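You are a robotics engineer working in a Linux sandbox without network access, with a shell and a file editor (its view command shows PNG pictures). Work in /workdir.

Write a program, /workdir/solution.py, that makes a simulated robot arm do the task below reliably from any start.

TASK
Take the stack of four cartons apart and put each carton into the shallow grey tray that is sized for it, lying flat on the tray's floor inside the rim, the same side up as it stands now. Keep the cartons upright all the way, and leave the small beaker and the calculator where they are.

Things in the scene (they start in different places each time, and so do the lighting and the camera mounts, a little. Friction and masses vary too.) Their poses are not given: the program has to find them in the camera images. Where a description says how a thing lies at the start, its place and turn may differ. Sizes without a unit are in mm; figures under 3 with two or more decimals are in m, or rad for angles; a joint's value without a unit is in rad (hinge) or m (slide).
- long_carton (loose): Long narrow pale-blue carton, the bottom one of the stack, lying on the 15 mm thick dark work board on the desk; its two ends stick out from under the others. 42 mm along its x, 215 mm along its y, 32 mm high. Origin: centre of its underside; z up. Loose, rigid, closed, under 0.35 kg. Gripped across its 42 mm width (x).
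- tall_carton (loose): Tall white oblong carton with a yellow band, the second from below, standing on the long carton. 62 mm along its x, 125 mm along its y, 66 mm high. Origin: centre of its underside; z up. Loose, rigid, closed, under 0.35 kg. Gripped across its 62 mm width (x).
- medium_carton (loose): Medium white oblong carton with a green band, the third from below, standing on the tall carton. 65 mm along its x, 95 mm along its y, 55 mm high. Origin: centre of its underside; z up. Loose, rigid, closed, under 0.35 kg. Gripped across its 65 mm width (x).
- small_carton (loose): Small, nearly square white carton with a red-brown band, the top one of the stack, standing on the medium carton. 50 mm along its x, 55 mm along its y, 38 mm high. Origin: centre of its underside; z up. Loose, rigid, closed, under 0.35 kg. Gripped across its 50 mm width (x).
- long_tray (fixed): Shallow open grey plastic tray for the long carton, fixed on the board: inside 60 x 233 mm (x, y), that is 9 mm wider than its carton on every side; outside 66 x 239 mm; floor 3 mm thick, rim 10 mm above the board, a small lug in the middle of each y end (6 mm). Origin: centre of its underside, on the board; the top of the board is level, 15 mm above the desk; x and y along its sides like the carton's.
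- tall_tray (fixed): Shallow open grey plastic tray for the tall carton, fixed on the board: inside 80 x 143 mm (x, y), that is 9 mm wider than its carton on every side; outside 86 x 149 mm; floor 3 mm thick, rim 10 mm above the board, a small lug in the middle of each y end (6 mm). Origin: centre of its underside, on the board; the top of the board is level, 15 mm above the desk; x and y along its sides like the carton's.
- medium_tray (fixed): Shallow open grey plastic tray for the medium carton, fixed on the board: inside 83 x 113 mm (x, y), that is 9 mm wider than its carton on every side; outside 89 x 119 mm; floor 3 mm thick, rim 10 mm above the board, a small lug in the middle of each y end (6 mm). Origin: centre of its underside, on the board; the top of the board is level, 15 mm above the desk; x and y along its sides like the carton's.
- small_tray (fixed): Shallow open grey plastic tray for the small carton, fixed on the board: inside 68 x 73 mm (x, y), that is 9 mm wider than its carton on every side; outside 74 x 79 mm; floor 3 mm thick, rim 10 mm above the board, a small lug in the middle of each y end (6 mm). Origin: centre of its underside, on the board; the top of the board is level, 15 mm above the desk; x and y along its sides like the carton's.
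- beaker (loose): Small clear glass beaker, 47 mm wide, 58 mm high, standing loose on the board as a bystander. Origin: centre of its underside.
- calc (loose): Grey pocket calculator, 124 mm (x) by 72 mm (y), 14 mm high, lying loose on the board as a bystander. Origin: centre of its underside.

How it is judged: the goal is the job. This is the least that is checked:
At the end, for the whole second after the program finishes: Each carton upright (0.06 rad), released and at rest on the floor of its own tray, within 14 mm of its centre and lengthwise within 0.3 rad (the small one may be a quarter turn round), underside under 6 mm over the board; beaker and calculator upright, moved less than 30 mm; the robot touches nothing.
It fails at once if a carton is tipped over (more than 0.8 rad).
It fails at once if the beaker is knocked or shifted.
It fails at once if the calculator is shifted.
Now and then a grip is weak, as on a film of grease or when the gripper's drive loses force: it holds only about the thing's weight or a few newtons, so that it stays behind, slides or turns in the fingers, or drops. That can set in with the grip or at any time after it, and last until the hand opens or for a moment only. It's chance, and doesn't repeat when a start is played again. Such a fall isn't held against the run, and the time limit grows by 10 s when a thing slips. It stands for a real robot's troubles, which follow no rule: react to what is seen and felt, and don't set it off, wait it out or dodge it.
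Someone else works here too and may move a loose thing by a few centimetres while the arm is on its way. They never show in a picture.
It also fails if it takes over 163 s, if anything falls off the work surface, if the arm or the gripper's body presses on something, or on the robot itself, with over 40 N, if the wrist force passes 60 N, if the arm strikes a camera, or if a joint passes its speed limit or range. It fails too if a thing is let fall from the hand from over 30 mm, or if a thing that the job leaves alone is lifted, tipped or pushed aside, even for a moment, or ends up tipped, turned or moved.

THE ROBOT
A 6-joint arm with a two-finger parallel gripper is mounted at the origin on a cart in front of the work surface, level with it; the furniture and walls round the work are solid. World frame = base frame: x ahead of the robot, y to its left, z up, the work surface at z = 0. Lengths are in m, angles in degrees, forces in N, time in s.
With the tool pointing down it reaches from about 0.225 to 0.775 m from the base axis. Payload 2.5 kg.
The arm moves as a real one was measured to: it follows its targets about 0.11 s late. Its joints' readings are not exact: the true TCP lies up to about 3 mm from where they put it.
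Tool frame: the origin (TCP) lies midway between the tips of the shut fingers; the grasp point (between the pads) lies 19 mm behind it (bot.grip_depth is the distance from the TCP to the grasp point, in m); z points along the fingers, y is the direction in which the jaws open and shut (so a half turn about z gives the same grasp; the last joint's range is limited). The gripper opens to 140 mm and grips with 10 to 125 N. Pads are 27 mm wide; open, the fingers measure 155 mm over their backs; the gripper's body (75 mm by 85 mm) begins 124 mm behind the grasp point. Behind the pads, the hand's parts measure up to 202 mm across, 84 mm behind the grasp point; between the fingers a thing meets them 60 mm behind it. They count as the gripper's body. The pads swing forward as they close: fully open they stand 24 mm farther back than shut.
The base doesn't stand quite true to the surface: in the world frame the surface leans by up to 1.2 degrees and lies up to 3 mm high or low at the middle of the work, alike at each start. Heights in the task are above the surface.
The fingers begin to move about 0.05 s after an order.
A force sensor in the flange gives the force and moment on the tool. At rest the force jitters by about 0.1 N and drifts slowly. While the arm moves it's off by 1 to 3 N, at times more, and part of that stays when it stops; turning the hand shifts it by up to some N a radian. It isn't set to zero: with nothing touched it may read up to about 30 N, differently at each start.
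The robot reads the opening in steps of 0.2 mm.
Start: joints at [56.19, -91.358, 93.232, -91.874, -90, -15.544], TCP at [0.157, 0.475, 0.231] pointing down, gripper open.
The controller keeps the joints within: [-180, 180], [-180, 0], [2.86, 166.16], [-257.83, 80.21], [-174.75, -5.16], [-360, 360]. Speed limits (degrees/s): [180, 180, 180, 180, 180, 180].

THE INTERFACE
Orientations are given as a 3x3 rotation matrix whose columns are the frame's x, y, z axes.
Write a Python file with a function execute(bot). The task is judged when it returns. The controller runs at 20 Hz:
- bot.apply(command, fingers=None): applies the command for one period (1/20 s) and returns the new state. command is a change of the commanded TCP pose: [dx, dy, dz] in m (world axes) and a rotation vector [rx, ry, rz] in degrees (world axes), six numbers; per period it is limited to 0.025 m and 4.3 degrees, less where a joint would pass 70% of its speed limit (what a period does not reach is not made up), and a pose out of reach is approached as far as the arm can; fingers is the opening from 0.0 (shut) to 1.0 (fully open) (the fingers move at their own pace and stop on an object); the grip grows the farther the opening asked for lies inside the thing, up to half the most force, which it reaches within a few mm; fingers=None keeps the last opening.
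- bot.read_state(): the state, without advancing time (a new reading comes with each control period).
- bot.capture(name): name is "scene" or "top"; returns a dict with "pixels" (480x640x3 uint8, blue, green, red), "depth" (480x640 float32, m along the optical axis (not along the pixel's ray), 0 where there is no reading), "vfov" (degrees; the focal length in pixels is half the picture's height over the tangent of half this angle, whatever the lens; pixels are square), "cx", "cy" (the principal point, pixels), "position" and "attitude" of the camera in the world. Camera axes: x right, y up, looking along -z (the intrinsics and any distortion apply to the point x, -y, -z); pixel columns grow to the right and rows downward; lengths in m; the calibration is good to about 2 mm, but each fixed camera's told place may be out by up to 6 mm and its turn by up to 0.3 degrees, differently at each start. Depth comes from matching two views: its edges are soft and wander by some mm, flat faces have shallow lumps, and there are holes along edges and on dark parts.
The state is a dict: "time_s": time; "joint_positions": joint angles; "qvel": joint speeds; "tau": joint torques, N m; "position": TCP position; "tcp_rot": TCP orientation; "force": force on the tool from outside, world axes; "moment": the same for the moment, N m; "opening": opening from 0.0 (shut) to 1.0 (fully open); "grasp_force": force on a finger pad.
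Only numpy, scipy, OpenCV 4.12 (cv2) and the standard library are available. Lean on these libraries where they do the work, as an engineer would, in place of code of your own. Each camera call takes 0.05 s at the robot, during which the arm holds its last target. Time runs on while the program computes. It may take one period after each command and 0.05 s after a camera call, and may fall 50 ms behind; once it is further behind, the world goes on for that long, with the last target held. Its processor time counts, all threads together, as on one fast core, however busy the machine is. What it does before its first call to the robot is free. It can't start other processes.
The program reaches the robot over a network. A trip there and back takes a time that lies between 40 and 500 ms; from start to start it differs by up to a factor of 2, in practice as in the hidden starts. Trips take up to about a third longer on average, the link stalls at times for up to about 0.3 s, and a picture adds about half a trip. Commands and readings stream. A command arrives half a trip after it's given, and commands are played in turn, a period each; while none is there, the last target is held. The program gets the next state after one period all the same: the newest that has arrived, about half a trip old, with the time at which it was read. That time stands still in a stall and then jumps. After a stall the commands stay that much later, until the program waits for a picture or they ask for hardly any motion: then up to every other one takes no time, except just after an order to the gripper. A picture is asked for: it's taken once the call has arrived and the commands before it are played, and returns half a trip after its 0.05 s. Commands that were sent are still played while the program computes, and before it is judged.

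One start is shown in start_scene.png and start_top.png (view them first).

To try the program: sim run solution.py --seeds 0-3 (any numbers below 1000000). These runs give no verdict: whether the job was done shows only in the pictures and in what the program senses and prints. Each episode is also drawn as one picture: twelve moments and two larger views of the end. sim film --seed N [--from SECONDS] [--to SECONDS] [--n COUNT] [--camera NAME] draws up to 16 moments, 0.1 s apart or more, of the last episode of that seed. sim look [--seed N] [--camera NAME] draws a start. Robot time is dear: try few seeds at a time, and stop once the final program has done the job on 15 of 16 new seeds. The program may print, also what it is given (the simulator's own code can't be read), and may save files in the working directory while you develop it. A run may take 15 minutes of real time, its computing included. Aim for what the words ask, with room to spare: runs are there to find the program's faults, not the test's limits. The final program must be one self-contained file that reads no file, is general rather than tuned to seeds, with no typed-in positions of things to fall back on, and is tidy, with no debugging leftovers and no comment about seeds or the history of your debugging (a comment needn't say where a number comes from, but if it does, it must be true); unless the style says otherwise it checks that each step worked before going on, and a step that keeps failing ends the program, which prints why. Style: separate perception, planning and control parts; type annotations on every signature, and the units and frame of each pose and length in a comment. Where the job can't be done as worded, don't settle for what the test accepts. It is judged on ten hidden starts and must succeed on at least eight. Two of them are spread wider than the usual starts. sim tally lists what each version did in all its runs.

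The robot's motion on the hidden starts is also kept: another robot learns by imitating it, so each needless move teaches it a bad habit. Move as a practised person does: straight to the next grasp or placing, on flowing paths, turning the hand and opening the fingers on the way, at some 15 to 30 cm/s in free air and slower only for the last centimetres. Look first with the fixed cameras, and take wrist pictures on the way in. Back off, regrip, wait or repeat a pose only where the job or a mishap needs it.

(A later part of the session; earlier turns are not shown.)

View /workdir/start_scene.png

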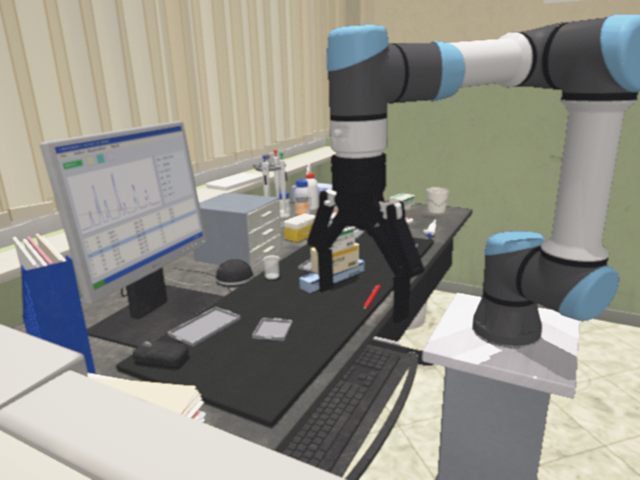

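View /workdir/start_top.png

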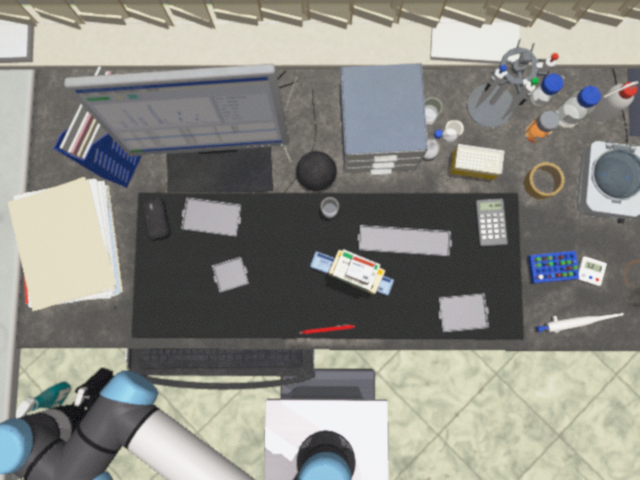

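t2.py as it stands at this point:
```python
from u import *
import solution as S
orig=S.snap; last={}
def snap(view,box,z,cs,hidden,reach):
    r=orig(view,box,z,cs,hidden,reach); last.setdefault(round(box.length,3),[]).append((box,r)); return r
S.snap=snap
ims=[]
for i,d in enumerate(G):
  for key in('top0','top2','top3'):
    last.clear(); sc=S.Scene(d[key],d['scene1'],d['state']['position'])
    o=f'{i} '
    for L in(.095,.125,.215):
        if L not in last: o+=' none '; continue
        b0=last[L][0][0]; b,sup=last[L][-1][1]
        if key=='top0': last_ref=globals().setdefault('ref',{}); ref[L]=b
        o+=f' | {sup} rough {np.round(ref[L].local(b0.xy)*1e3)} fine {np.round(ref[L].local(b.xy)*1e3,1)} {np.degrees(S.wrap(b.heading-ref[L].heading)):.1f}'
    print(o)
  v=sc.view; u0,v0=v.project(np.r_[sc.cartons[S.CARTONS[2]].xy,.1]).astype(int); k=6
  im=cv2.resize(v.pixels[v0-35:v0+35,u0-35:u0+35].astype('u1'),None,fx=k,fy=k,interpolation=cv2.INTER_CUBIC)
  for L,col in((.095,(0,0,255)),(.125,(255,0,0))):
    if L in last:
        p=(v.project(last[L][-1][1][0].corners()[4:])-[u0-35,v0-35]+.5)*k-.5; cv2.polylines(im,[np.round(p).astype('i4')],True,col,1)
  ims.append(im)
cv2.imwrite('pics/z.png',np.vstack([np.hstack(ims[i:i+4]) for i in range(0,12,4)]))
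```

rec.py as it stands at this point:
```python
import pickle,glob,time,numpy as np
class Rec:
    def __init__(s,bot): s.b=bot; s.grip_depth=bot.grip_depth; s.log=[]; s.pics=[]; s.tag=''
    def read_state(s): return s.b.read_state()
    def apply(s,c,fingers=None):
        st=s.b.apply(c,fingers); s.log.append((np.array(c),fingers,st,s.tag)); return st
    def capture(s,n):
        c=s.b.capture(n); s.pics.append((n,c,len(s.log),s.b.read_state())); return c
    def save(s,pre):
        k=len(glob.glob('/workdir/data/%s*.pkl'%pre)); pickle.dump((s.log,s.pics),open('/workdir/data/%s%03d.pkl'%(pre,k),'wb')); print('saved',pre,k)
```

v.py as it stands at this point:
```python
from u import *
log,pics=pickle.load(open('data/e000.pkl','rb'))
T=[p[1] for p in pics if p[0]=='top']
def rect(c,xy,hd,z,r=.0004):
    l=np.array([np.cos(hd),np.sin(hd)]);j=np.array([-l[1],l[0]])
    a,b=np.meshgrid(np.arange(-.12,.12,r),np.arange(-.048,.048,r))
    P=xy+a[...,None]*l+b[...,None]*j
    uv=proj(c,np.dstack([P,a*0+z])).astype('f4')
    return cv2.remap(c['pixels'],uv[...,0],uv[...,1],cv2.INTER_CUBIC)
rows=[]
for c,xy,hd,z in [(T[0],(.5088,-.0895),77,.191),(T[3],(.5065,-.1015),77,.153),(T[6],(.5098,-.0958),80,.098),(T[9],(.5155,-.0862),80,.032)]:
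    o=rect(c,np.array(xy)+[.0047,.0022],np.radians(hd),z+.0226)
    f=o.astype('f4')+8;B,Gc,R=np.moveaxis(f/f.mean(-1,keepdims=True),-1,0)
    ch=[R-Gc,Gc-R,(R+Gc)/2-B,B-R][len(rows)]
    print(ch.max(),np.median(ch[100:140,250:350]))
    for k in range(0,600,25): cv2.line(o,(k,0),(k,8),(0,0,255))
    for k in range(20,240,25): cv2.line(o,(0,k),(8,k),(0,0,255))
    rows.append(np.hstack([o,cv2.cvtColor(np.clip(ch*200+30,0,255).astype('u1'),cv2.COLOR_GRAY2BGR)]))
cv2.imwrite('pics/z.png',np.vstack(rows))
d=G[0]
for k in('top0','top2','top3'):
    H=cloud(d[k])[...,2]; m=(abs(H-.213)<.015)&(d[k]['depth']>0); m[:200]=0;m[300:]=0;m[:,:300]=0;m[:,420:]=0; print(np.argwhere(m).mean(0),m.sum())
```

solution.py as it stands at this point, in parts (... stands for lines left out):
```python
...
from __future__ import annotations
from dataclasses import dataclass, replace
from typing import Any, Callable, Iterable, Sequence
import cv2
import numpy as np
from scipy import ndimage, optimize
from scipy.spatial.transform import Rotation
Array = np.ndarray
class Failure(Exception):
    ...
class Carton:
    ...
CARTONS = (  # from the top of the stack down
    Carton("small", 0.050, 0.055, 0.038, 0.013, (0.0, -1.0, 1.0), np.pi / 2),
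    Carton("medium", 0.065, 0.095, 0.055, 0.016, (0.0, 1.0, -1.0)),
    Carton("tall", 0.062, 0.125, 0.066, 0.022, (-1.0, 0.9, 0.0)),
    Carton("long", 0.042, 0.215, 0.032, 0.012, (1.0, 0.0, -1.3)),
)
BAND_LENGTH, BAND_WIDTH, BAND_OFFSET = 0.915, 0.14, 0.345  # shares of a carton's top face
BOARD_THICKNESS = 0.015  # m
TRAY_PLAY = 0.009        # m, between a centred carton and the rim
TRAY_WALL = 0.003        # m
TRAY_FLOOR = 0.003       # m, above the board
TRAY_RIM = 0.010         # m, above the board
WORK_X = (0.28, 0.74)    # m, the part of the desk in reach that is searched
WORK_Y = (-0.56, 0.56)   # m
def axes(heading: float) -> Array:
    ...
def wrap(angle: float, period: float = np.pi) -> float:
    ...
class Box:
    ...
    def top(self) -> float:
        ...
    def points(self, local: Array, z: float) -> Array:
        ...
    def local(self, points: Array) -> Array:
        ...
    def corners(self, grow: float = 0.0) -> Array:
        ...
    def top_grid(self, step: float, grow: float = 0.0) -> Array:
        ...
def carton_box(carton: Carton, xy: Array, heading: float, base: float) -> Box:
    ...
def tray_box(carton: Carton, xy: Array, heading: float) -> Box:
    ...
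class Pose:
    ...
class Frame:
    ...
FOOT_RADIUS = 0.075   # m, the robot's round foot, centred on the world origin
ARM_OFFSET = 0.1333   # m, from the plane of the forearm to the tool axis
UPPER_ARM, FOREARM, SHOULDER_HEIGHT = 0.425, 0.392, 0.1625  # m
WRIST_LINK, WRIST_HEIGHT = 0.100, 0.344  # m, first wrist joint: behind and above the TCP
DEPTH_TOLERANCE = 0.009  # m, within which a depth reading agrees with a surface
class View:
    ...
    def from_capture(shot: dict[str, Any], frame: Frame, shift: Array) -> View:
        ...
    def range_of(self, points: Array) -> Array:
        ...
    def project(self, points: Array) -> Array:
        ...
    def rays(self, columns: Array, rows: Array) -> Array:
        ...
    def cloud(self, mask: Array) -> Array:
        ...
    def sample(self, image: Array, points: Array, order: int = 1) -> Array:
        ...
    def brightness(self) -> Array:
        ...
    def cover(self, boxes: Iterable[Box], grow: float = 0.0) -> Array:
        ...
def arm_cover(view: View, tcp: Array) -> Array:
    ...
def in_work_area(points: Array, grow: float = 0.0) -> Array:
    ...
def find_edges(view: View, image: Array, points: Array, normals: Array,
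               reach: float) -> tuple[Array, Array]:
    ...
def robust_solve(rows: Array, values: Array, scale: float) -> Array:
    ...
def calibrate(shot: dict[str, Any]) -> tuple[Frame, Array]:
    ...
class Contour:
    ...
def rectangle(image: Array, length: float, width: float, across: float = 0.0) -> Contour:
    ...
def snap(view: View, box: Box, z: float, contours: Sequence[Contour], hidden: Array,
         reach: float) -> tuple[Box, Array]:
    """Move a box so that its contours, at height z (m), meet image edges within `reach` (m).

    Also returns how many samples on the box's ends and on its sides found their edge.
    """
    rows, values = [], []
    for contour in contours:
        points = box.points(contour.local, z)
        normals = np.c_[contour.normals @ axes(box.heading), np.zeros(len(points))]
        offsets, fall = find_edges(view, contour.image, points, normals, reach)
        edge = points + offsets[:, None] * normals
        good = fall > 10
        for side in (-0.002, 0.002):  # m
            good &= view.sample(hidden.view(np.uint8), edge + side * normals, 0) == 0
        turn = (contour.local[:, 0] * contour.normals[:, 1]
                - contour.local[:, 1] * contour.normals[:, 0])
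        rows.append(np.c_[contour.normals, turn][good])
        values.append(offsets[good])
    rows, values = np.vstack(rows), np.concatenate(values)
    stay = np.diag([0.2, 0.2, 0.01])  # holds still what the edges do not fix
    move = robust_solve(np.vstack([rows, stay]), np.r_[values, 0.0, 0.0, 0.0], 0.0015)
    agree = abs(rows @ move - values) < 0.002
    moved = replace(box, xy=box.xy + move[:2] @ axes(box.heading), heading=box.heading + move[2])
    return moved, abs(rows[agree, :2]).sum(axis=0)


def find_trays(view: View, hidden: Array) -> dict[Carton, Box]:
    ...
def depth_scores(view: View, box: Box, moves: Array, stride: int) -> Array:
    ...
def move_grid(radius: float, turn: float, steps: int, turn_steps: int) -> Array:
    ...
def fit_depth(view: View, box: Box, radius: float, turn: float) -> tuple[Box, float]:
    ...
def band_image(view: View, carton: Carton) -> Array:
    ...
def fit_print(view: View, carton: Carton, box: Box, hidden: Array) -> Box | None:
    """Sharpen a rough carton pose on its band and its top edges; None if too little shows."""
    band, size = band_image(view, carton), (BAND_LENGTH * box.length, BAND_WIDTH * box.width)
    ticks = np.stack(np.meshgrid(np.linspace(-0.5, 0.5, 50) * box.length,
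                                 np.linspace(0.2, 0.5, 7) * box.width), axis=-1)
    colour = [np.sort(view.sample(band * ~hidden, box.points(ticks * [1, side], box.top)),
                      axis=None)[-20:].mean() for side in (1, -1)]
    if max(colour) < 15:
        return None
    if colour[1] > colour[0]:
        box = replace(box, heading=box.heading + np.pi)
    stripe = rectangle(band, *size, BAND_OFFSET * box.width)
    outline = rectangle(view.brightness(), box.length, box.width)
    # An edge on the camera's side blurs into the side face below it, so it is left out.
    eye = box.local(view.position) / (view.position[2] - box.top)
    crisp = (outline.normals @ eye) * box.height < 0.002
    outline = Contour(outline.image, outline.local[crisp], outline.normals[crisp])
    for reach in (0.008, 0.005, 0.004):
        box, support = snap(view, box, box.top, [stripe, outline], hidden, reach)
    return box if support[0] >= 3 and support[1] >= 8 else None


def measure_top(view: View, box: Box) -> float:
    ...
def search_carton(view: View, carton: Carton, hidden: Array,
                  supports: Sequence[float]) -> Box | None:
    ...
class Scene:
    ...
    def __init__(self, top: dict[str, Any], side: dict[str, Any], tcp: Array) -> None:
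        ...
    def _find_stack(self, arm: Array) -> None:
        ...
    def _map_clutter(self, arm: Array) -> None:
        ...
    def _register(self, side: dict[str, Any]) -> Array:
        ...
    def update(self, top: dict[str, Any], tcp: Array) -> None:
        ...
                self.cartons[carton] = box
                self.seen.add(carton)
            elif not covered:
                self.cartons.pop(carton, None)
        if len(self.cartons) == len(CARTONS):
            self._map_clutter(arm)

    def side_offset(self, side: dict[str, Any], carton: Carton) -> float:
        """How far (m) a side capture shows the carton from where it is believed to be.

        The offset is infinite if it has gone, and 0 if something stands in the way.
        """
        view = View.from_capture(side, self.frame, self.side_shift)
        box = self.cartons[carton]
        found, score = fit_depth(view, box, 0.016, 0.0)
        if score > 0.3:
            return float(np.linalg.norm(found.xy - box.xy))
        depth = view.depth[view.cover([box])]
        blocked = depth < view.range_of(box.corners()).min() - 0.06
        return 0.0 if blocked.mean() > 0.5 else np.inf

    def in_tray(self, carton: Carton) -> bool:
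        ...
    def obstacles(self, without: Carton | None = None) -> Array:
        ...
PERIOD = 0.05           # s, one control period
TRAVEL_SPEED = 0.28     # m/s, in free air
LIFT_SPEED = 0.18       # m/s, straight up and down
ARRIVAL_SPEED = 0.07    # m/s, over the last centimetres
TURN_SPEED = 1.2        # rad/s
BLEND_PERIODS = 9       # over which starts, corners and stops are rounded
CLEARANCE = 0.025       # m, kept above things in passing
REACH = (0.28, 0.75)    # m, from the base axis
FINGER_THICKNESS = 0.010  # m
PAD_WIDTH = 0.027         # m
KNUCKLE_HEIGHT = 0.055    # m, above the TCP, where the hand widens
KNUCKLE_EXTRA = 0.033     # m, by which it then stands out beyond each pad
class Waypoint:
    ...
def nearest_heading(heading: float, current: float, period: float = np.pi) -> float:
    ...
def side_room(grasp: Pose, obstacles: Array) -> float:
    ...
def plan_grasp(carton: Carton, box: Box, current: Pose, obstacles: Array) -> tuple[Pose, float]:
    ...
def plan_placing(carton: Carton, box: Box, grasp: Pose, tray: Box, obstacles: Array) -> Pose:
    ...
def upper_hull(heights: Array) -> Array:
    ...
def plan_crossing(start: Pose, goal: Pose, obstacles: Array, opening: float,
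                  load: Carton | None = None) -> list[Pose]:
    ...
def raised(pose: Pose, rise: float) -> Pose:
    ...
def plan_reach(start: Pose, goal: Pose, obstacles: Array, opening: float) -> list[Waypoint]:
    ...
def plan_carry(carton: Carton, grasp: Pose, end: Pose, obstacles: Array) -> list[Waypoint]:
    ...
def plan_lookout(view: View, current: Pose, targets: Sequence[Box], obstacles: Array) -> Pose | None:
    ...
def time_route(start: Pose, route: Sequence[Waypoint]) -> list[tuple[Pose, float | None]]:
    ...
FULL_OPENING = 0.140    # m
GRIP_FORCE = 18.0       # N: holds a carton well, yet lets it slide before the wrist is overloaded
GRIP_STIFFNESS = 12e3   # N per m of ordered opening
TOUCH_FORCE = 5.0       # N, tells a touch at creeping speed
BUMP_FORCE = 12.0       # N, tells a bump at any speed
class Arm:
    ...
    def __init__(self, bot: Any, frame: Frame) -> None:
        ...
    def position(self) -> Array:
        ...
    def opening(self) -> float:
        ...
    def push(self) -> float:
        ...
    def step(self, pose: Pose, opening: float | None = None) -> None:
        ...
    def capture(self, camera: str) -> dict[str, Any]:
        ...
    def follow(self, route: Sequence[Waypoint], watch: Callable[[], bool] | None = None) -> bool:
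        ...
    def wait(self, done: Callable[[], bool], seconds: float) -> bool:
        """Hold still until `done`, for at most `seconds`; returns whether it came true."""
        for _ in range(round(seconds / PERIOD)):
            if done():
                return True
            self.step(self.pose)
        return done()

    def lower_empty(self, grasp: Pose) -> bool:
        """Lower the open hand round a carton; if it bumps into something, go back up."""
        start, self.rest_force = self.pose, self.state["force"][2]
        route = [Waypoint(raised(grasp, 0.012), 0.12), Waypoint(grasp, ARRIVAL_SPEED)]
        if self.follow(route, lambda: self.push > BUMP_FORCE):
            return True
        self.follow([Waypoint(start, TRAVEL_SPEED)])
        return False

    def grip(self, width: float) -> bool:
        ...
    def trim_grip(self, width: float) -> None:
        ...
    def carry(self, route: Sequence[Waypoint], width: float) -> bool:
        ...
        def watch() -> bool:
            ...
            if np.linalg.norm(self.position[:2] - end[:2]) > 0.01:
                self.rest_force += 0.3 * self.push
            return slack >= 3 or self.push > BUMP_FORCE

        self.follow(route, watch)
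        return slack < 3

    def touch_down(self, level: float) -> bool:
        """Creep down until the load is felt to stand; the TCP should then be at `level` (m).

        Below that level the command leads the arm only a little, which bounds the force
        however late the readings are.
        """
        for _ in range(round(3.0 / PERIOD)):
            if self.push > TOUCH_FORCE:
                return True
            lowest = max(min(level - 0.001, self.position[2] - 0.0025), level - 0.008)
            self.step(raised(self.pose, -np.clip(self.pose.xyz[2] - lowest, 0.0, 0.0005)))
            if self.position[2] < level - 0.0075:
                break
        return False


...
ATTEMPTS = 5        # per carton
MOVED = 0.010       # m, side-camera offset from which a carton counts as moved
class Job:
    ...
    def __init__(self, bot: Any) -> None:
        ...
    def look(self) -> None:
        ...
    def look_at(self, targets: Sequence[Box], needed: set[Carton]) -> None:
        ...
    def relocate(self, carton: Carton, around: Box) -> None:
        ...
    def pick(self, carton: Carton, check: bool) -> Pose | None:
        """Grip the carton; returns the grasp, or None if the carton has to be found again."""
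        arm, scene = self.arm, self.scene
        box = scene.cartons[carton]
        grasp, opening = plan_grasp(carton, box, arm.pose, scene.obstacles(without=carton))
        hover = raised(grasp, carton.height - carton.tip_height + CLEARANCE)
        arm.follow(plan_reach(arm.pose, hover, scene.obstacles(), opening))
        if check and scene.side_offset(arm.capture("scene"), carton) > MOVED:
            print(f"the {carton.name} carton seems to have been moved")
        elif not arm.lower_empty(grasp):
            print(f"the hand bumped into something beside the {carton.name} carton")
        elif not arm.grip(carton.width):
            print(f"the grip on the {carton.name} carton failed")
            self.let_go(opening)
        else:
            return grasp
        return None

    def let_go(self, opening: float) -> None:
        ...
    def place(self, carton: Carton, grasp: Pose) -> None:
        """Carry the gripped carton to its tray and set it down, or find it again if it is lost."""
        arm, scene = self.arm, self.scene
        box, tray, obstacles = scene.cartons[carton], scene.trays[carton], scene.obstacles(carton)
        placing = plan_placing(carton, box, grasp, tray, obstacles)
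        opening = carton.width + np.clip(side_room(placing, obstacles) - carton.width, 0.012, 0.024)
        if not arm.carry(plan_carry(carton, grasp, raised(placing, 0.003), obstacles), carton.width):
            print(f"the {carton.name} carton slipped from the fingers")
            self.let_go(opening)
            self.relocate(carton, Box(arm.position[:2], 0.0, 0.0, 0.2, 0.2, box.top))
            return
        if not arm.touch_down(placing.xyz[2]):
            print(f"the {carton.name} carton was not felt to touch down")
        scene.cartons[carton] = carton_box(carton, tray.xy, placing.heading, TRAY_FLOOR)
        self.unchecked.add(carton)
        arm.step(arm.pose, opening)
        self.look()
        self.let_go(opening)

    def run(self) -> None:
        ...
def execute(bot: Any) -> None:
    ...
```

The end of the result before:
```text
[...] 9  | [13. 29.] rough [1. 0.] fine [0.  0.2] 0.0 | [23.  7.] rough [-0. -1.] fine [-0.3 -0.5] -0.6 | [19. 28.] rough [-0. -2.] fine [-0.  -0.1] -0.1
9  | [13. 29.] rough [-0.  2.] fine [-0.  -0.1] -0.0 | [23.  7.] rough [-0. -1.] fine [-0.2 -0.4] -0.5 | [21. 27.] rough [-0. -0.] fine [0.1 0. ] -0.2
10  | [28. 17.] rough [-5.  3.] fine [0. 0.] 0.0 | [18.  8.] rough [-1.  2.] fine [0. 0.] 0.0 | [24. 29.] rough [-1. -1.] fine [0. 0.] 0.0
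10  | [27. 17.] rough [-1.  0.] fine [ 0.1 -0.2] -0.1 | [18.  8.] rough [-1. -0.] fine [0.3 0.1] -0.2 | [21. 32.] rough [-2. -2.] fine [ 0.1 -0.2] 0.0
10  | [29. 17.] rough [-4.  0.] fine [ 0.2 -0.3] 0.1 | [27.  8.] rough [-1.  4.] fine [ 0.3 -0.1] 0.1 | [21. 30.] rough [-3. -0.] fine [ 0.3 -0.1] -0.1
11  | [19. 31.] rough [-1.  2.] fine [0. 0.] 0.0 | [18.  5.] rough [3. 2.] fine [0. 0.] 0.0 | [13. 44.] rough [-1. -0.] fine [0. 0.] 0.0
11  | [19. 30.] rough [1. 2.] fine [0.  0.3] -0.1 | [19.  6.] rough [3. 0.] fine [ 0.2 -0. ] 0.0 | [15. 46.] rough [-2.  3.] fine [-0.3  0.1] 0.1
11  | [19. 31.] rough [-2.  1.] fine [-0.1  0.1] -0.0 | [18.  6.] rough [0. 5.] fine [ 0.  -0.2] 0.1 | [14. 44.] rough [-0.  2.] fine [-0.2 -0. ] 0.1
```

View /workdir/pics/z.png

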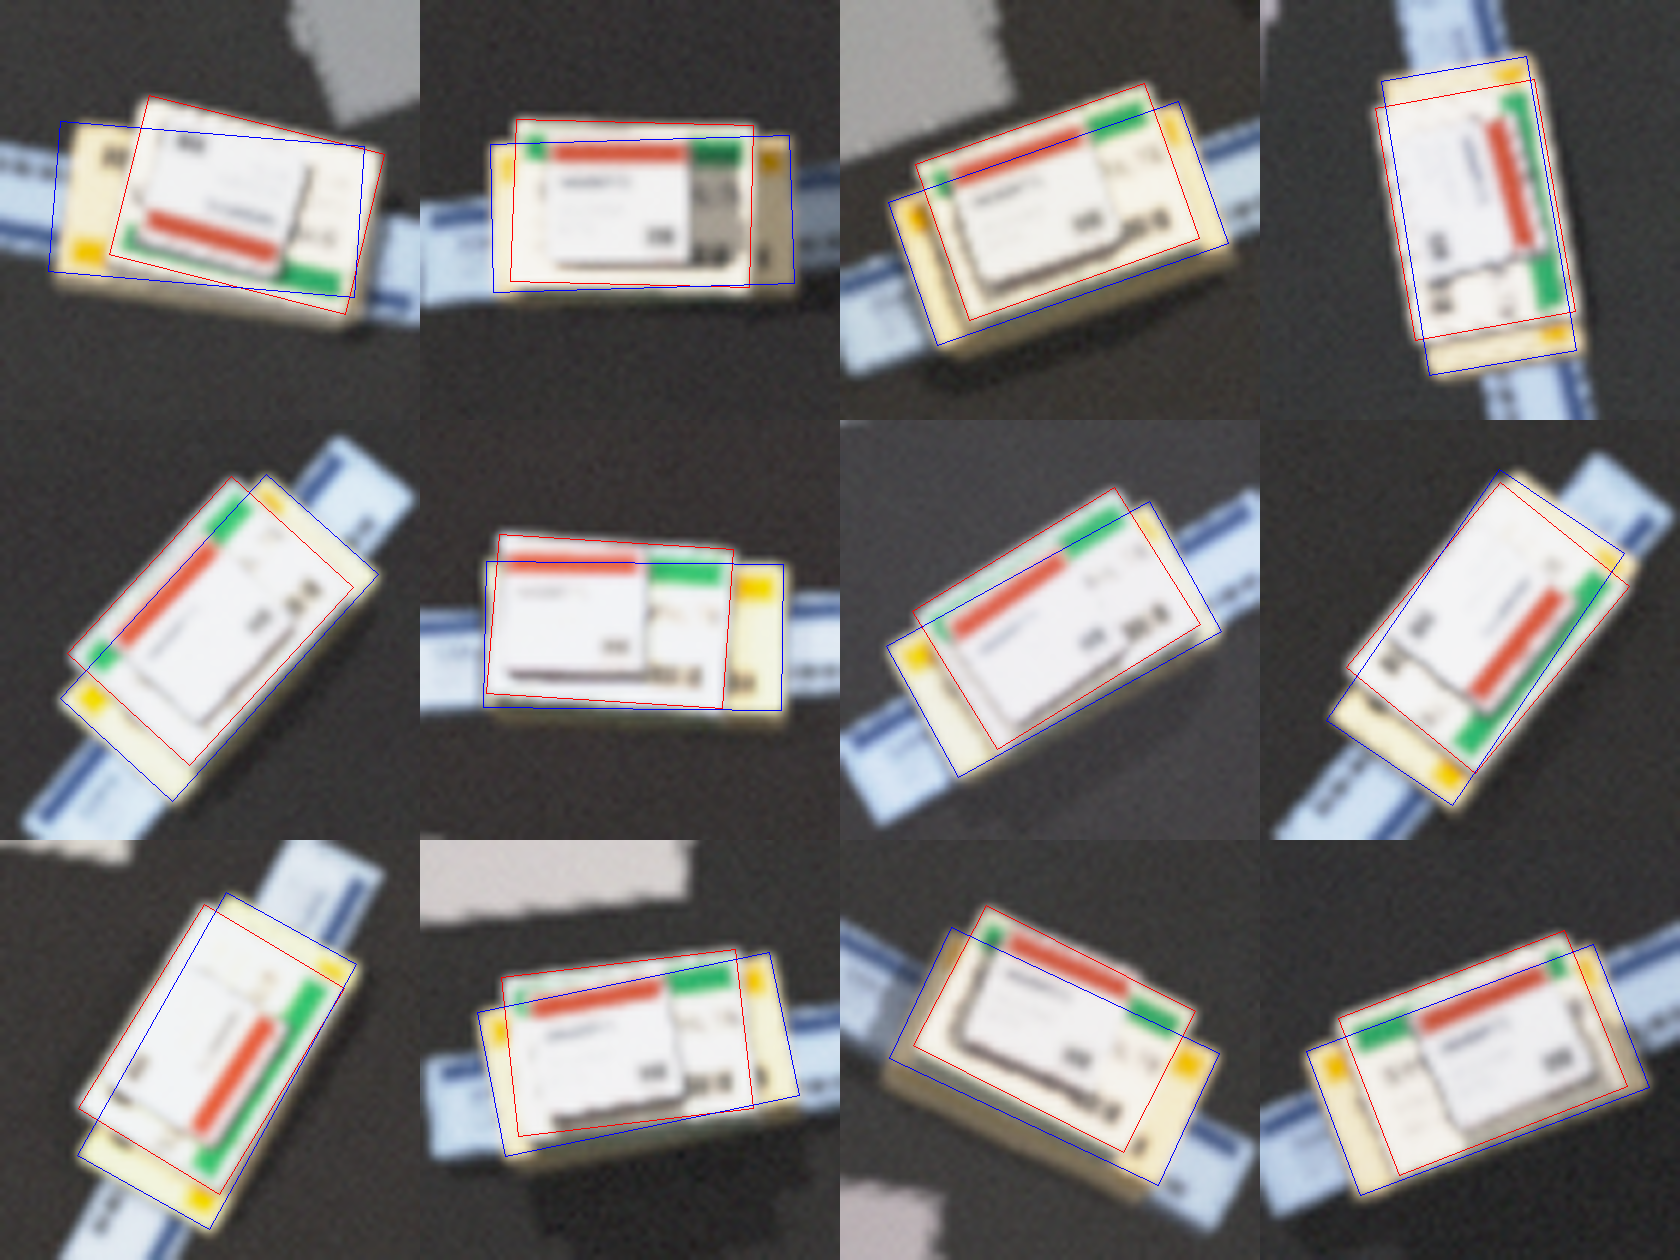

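```bash
cd /workdir; python3 - <<'E'
s=open('solution.py').read()
s=s.replace('''    for reach in (0.008, 0.005, 0.004):
        box, support = snap(view, box, box.top, [stripe, outline], hidden, reach)
    return box if support[0] >= 3 and support[1] >= 8 else None''','''    for contours, reach in (([stripe], 0.010), ([stripe], 0.006), ([stripe, outline], 0.004)):
        box, support = snap(view, box, box.top, contours, hidden, reach)
    return box if support.min() >= 4 else None''')
s=s.replace("stay = np.diag([0.2, 0.2, 0.01])","stay = np.diag([0.2, 0.2, 0.025])")
open('solution.py','w').write(s)
E
OMP_NUM_THREADS=1 python3 t2.py | cut -c1-130
cat > dev.py <<'E'
import sys; sys.path.insert(0,'/workdir')
import numpy as np, importlib, time, traceback
from rec import Rec
import solution as S
importlib.reload(S)
r1=lambda a:np.round(np.asarray(a)*1e3,1)
def execute(b):
    bot=Rec(b); now=lambda:'%5.1f'%b.read_state()['time_s']
    def hook(cls,name,after):
        f=getattr(cls,name); f=getattr(f,'orig',f)
        def g(self,*a,**k):
            bot.tag=name; t=time.process_time(); r=f(self,*a,**k); after(self,r,time.process_time()-t,*a); return r
        g.orig=f; setattr(cls,name,g)
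    def upd(s,r,t,*a):
        o=''
        for c in s.seen:
            l=s.trays[c].local(s.cartons[c].xy)
            o+=' '+c.name+(' %s %.1f'%(r1(l),np.degrees(S.wrap(s.cartons[c].heading-s.trays[c].heading,c.turn_period))) if abs(l).max()<.03 else '')
        print(now(),'look cpu %.2f'%t,o)
    hook(S.Scene,'update',upd)
    hook(S.Scene,'side_offset',lambda s,r,t,a,c:print(now(),'side',c.name,r1(r),end=' |'))
    hook(S.Arm,'lower_empty',lambda *a:0)
    hook(S.Arm,'grip',lambda s,r,t,w:print(' grip',r,r1(s.opening),'F%.0f'%s.state['grasp_force'],end=' |'))
    hook(S.Arm,'carry',lambda s,r,t,*a:print(' carry',r,'F%.0f'%s.state['grasp_force'],end=' |'))
    hook(S.Arm,'touch_down',lambda s,r,t,l:print(' touch',r,r1(s.position[2]-l),r1(s.pose.xyz[2]-l)))
    try: S.execute(bot)
    finally: bot.save('r')
E
sim run dev.py --seeds 0-1
```

```text
0  | [18. 27.] rough [-2. -0.] fine [0. 0.] 0.0 | [ 0. 14.] rough [-3. -3.] fine [0. 0.] 0.0 | [20. 37.] rough [0. 0.] fine [0. 0.
0  | [19. 28.] rough [ 1. -1.] fine [0.1 0.2] 0.0 | [5. 8.] rough [-3. -3.] fine [-5.9 -0.3] 0.1 | [21. 36.] rough [-0. -1.] fine 
0  | [23. 31.] rough [ 3. -1.] fine [0.1 0.2] 0.1 | [5. 5.] rough [-5. -3.] fine [-11.5   0.7] -1.1 | [24. 36.] rough [ 0. -1.] fi
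1  | [12. 32.] rough [-2.  3.] fine [0. 0.] 0.0 | [22.  7.] rough [ 1. -1.] fine [0. 0.] 0.0 | [19. 34.] rough [-5. -1.] fine [0. 
1  | [12. 32.] rough [-2.  2.] fine [ 0.2 -0.1] 0.1 | [4. 9.] rough [-1.  1.] fine [2.1 5.3] -6.3 | [16. 34.] rough [-5. -2.] fine
1  | [12. 31.] rough [0. 3.] fine [0.2 0.1] 0.0 | [22.  8.] rough [-1. -1.] fine [ 0.1 -0.2] 0.2 | [21. 34.] rough [-5. -2.] fine 
2  | [24. 24.] rough [1. 3.] fine [0. 0.] 0.0 | [18.  8.] rough [2. 2.] fine [0. 0.] 0.0 | [24. 36.] rough [2. 1.] fine [0. 0.] 0.
2  | [24. 22.] rough [1. 3.] fine [-0.1 -0.2] -0.1 | [20.  7.] rough [-2.  3.] fine [ 0.  -0.1] -0.1 | [26. 38.] rough [0. 2.] fin
2  | [24. 20.] rough [-0.  3.] fine [-0.   0.1] -0.0 | [21.  8.] rough [2. 2.] fine [0.1 0.1] -0.0 | [26. 35.] rough [-0.  0.] fin
3  | [11. 28.] rough [-1.  1.] fine [0. 0.] 0.0 | [15.  5.] rough [-2. -0.] fine [0. 0.] 0.0 | [13. 44.] rough [-1. -3.] fine [0. 
3  | [11. 28.] rough [-2. -0.] fine [-0.6  0. ] -0.2 | [18.  4.] rough [-3. -0.] fine [0.4 1.3] 1.5 | [13. 41.] rough [-0. -2.] fi
3  | [11. 29.] rough [ 0. -3.] fine [-0.4  0.1] 0.0 | [18.  6.] rough [-1. -0.] fine [0.2 0. ] 0.5 | [ 9. 41.] rough [-0. -1.] fin
4  | [12. 31.] rough [1. 3.] fine [0. 0.] 0.0 | [20.  6.] rough [2. 2.] fine [0. 0.] 0.0 | [13. 31.] rough [ 0. -1.] fine [0. 0.] 
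4  | [12. 31.] rough [-0.  2.] fine [0.2 0.3] -0.1 | [20.  6.] rough [1. 1.] fine [0.2 0. ] -0.2 | [13. 30.] rough [2. 1.] fine [ 
4  | [12. 31.] rough [1. 3.] fine [-0.  0.] -0.1 | [19.  4.] rough [-1.  2.] fine [ 0.1 -0.8] -0.7 | [13. 30.] rough [ 2. -0.] fin
5  | [13. 24.] rough [-0. -0.] fine [0. 0.] 0.0 | [9. 8.] rough [-1.  1.] fine [0. 0.] 0.0 | [13. 31.] rough [-2.  0.] fine [0. 0.
5  | [13. 24.] rough [-0. -0.] fine [ 0.1 -0.1] 0.2 | [9. 8.] rough [-1. -1.] fine [ 0.8 -2.5] 2.8 | [13. 33.] rough [ 1. -2.] fin
5  | [12. 24.] rough [-2.  2.] fine [-0.  0.] -0.0 | [9. 8.] rough [-1. -3.] fine [ 1.2 -2.7] 2.9 | [13. 34.] rough [ 1. -1.] fine
6  | [21. 32.] rough [-1.  2.] fine [0. 0.] 0.0 | [27.  9.] rough [-2.  0.] fine [0. 0.] 0.0 | [18. 21.] rough [-0.  1.] fine [0. 
6  | [20. 32.] rough [-0.  4.] fine [-0.2 -0.3] -0.0 | [25.  6.] rough [-1.  2.] fine [0.2 1.4] 1.8 | [15. 24.] rough [-3.  1.] fi
6  | [21. 33.] rough [-0.  4.] fine [-0. -0.] 0.0 | [26.  7.] rough [-2.  3.] fine [0.3 0.8] 1.0 | [16. 22.] rough [-3.  1.] fine 
7  | [10. 37.] rough [-2. -3.] fine [0. 0.] 0.0 | [16.  6.] rough [-1. -3.] fine [0. 0.] 0.0 | [13. 39.] rough [-1. -0.] fine [0. 
7  | [10. 33.] rough [ 4. -3.] fine [0.3 0.2] -0.2 | [18.  6.] rough [ 1. -1.] fine [ 0.2 -0.2] 0.2 | [ 7. 37.] rough [ 2. -1.] fi
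7  | [11. 32.] rough [ 1. -3.] fine [ 0.1 -0. ] -0.2 | [17.  6.] rough [-0. -3.] fine [0.2 0. ] 0.1 | [ 8. 38.] rough [ 2. -1.] fi
8  | [12. 34.] rough [-2. -3.] fine [0. 0.] 0.0 | [15.  6.] rough [ -5. -12.] fine [0. 0.] 0.0 | [13. 49.] rough [ 1. -1.] fine [0
8  | [12. 35.] rough [-3. -4.] fine [0.1 0. ] -0.1 | [20.  7.] rough [-2. -8.] fine [-1.6 -6.1] -5.1 | [13. 50.] rough [ 0. -0.] f
8  | [12. 35.] rough [-5. -3.] fine [-0.1 -0.1] -0.0 | [21.  8.] rough [ -2. -10.] fine [-1.7 -6.1] -5.3 | [13. 46.] rough [ 1. -2
9  | [13. 28.] rough [-1.  1.] fine [0. 0.] 0.0 | [23.  7.] rough [-4. -1.] fine [0. 0.] 0.0 | [14. 27.] rough [-1. -2.] fine [0. 
9  | [12. 31.] rough [-1. -1.] fine [-0.3  0.1] 0.3 | [23.  7.] rough [-0.  0.] fine [-0.   0.2] -0.1 | [16. 28.] rough [ 1. -2.] 
9  | [14. 27.] rough [-0.  3.] fine [-0.2 -0.1] -0.2 | [23.  7.] rough [ 0. -0.] fine [0.1 0.1] -0.0 | [16. 27.] rough [ 1. -0.] f
10  | [28. 17.] rough [-5.  3.] fine [0. 0.] 0.0 | [15.  6.] rough [-0.  3.] fine [0. 0.] 0.0 | [24. 31.] rough [-1. -1.] fine [0.
10  | [28. 17.] rough [-1.  0.] fine [ 0.2 -0.2] 0.1 | [23.  7.] rough [-1.  4.] fine [0.3 2.1] -2.5 | [21. 31.] rough [-4. -1.] f
10  | [29. 17.] rough [-4.  0.] fine [ 0.2 -0.3] 0.1 | [23.  6.] rough [-1.  4.] fine [0.2 1.8] -1.9 | [20. 32.] rough [-2. -0.] f
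11  | [18. 30.] rough [-1.  2.] fine [0. 0.] 0.0 | [18.  4.] rough [0. 2.] fine [0. 0.] 0.0 | [13. 47.] rough [-1. -0.] fine [0. 0
11  | [18. 29.] rough [0. 1.] fine [0.  0.3] -0.2 | [18.  7.] rough [2. 2.] fine [0.1 1.5] 0.9 | [16. 49.] rough [-3.  2.] fine [-
11  | [18. 30.] rough [-1.  1.] fine [-0.  0.] -0.0 | [17.  6.] rough [0. 2.] fine [0.  1.5] 1.2 | [15. 50.] rough [1. 0.] fine [-
seed 0: ran (34.14 s, 0.79 s of it while the program computed)
  peaks (forces smoothed over 0.04 s; joint_speed as a share of its limit): {'wrist_N': 38.78, 'joint_speed': 0.35}
  printed:
      4.2 side small 2.0 | grip True 49.6 F10 | carry True F16 | touch True 0.1 -1.7
      9.2 look cpu 0.14  long medium
     11.7 side medium 2.0 | grip True 64.7 F14 | carry True F14 | touch True 0.2 -1.8
     16.3 look cpu 0.11  tall long small [-0.4  0.9] -0.5
     18.2 side tall 0.0 | grip True 61.8 F14 | carry True F14 | touch True 0.3 -1.9
     23.2 look cpu 0.08  long medium [1.9 3.8] -0.7 small [-0.4  0.9] -0.7
     25.6 side long 0.0 | grip True 41.7 F9 | carry True F15 | touch True 0.5 -1.6
     31.0 look cpu 0.10  tall [2.  3.4] -0.6 medium [1.9 3.8] -0.6 small [0.2 0.7] -0.5
     32.7 look cpu 0.10  tall [2.1 3.4] -0.6 long [-1.9  1.1] -0.9 medium [1.9 3.8] -0.7 small [0.2 0.7] -0.7
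    all four cartons are seen in their trays
    saved r 1
seed 1: ran (36.25 s, 0.69 s of it while the program computed)
  peaks (forces smoothed over 0.04 s; joint_speed as a share of its limit): {'wrist_N': 30.22, 'joint_speed': 0.41}
  printed:
      4.3 side small 4.0 | grip True 49.8 F13 | carry True F16 | touch True -0.1 -2.4
      9.6 look cpu 0.14  medium long tall
     11.9 side medium 0.0 | grip True 64.7 F13 | carry True F17 | touch True 1.5 -1.0
     17.6 look cpu 0.09  tall long small [1.4 0.9] 0.4
     20.5 side tall 2.8 | grip True 61.8 F14 | carry True F14 | touch True -0.2 -2.2
     25.5 look cpu 0.06  medium [-0.2  1.3] -0.1 small [1.1 0.8] 0.9
     27.6 side long 2.8 | grip True 41.7 F9 | carry True F15 | touch True 0.9 -1.4
     32.6 look cpu 0.06  tall [-0.3  2.6] -0.4 small [1.5 0.9] 0.4
     34.8 look cpu 0.08  tall [-0.4  2.6] -0.4 long [-0.1  2.3] -0.1 small [1.4 0.9] 0.5
    all four cartons are seen in their trays
    saved r 0
seed 0 drawn, picture: /workdir/pics/film_15_0.png
seed 1 drawn, picture: /workdir/pics/film_15_1.png
2 run
```

View /workdir/pics/film_15_0.png

```bash
cd /workdir; cat > plot.py <<'E'
import pickle,sys,cv2,numpy as np
def plot(fn):
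    log,pics=pickle.load(open(fn,'rb'))
    t=np.array([l[2]['time_s'] for l in log]);P=np.array([l[2]['position'] for l in log]);F=np.array([l[2]['force'] for l in log])
    v=np.r_[0,np.linalg.norm(P[2:]-P[:-2],axis=1)/np.maximum(t[2:]-t[:-2],.05),0]
    W=1800;im=np.full((1000,W,3),255,'u1');X=t/t[-1]*(W-20)+10
    def ln(y,lo,hi,row,col,lab):
        Y=row*200+195-(np.clip(y,lo,hi)-lo)/(hi-lo)*190; cv2.polylines(im,[np.c_[X,Y].astype('i4')],False,col,1,cv2.LINE_AA); cv2.putText(im,f'{lab} {lo}..{hi}',(5+(col[2]>0)*300,row*200+15),0,.5,col)
    for k in range(0,int(t[-1])+1,2): x=int(k/t[-1]*(W-20)+10); cv2.line(im,(x,0),(x,600),(230,230,230)); cv2.putText(im,str(k),(x,612),0,.4,(0,0,0))
    ln(P[:,2],0,.3,0,(0,0,0),'z');ln(v,0,.4,0,(0,0,255),'v')
    ln(F[:,2]-F[0,2],-10,40,1,(0,0,0),'Fz');ln(np.linalg.norm(F[:,:2]-F[0,:2],axis=1),-10,40,1,(0,0,255),'Fxy')
    ln(np.array([l[2]['grasp_force'] for l in log]),0,50,2,(0,0,0),'grip');ln(np.array([l[2]['opening']*140 for l in log]),30,140,2,(0,0,255),'open')
    cv2.polylines(im,[np.c_[450-P[:,1]*800,1100-P[:,0]*650].astype('i4')],False,(0,0,0),1,cv2.LINE_AA)
    cv2.polylines(im,[np.c_[1350-P[:,1]*800,950-P[:,2]*800].astype('i4')],False,(0,0,0),1,cv2.LINE_AA)
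    return im
cv2.imwrite('pics/z.png',np.vstack([plot('data/r%03d.pkl'%int(k)) for k in sys.argv[1:]]))
E
python3 plot.py 1
```

View /workdir/pics/z.png

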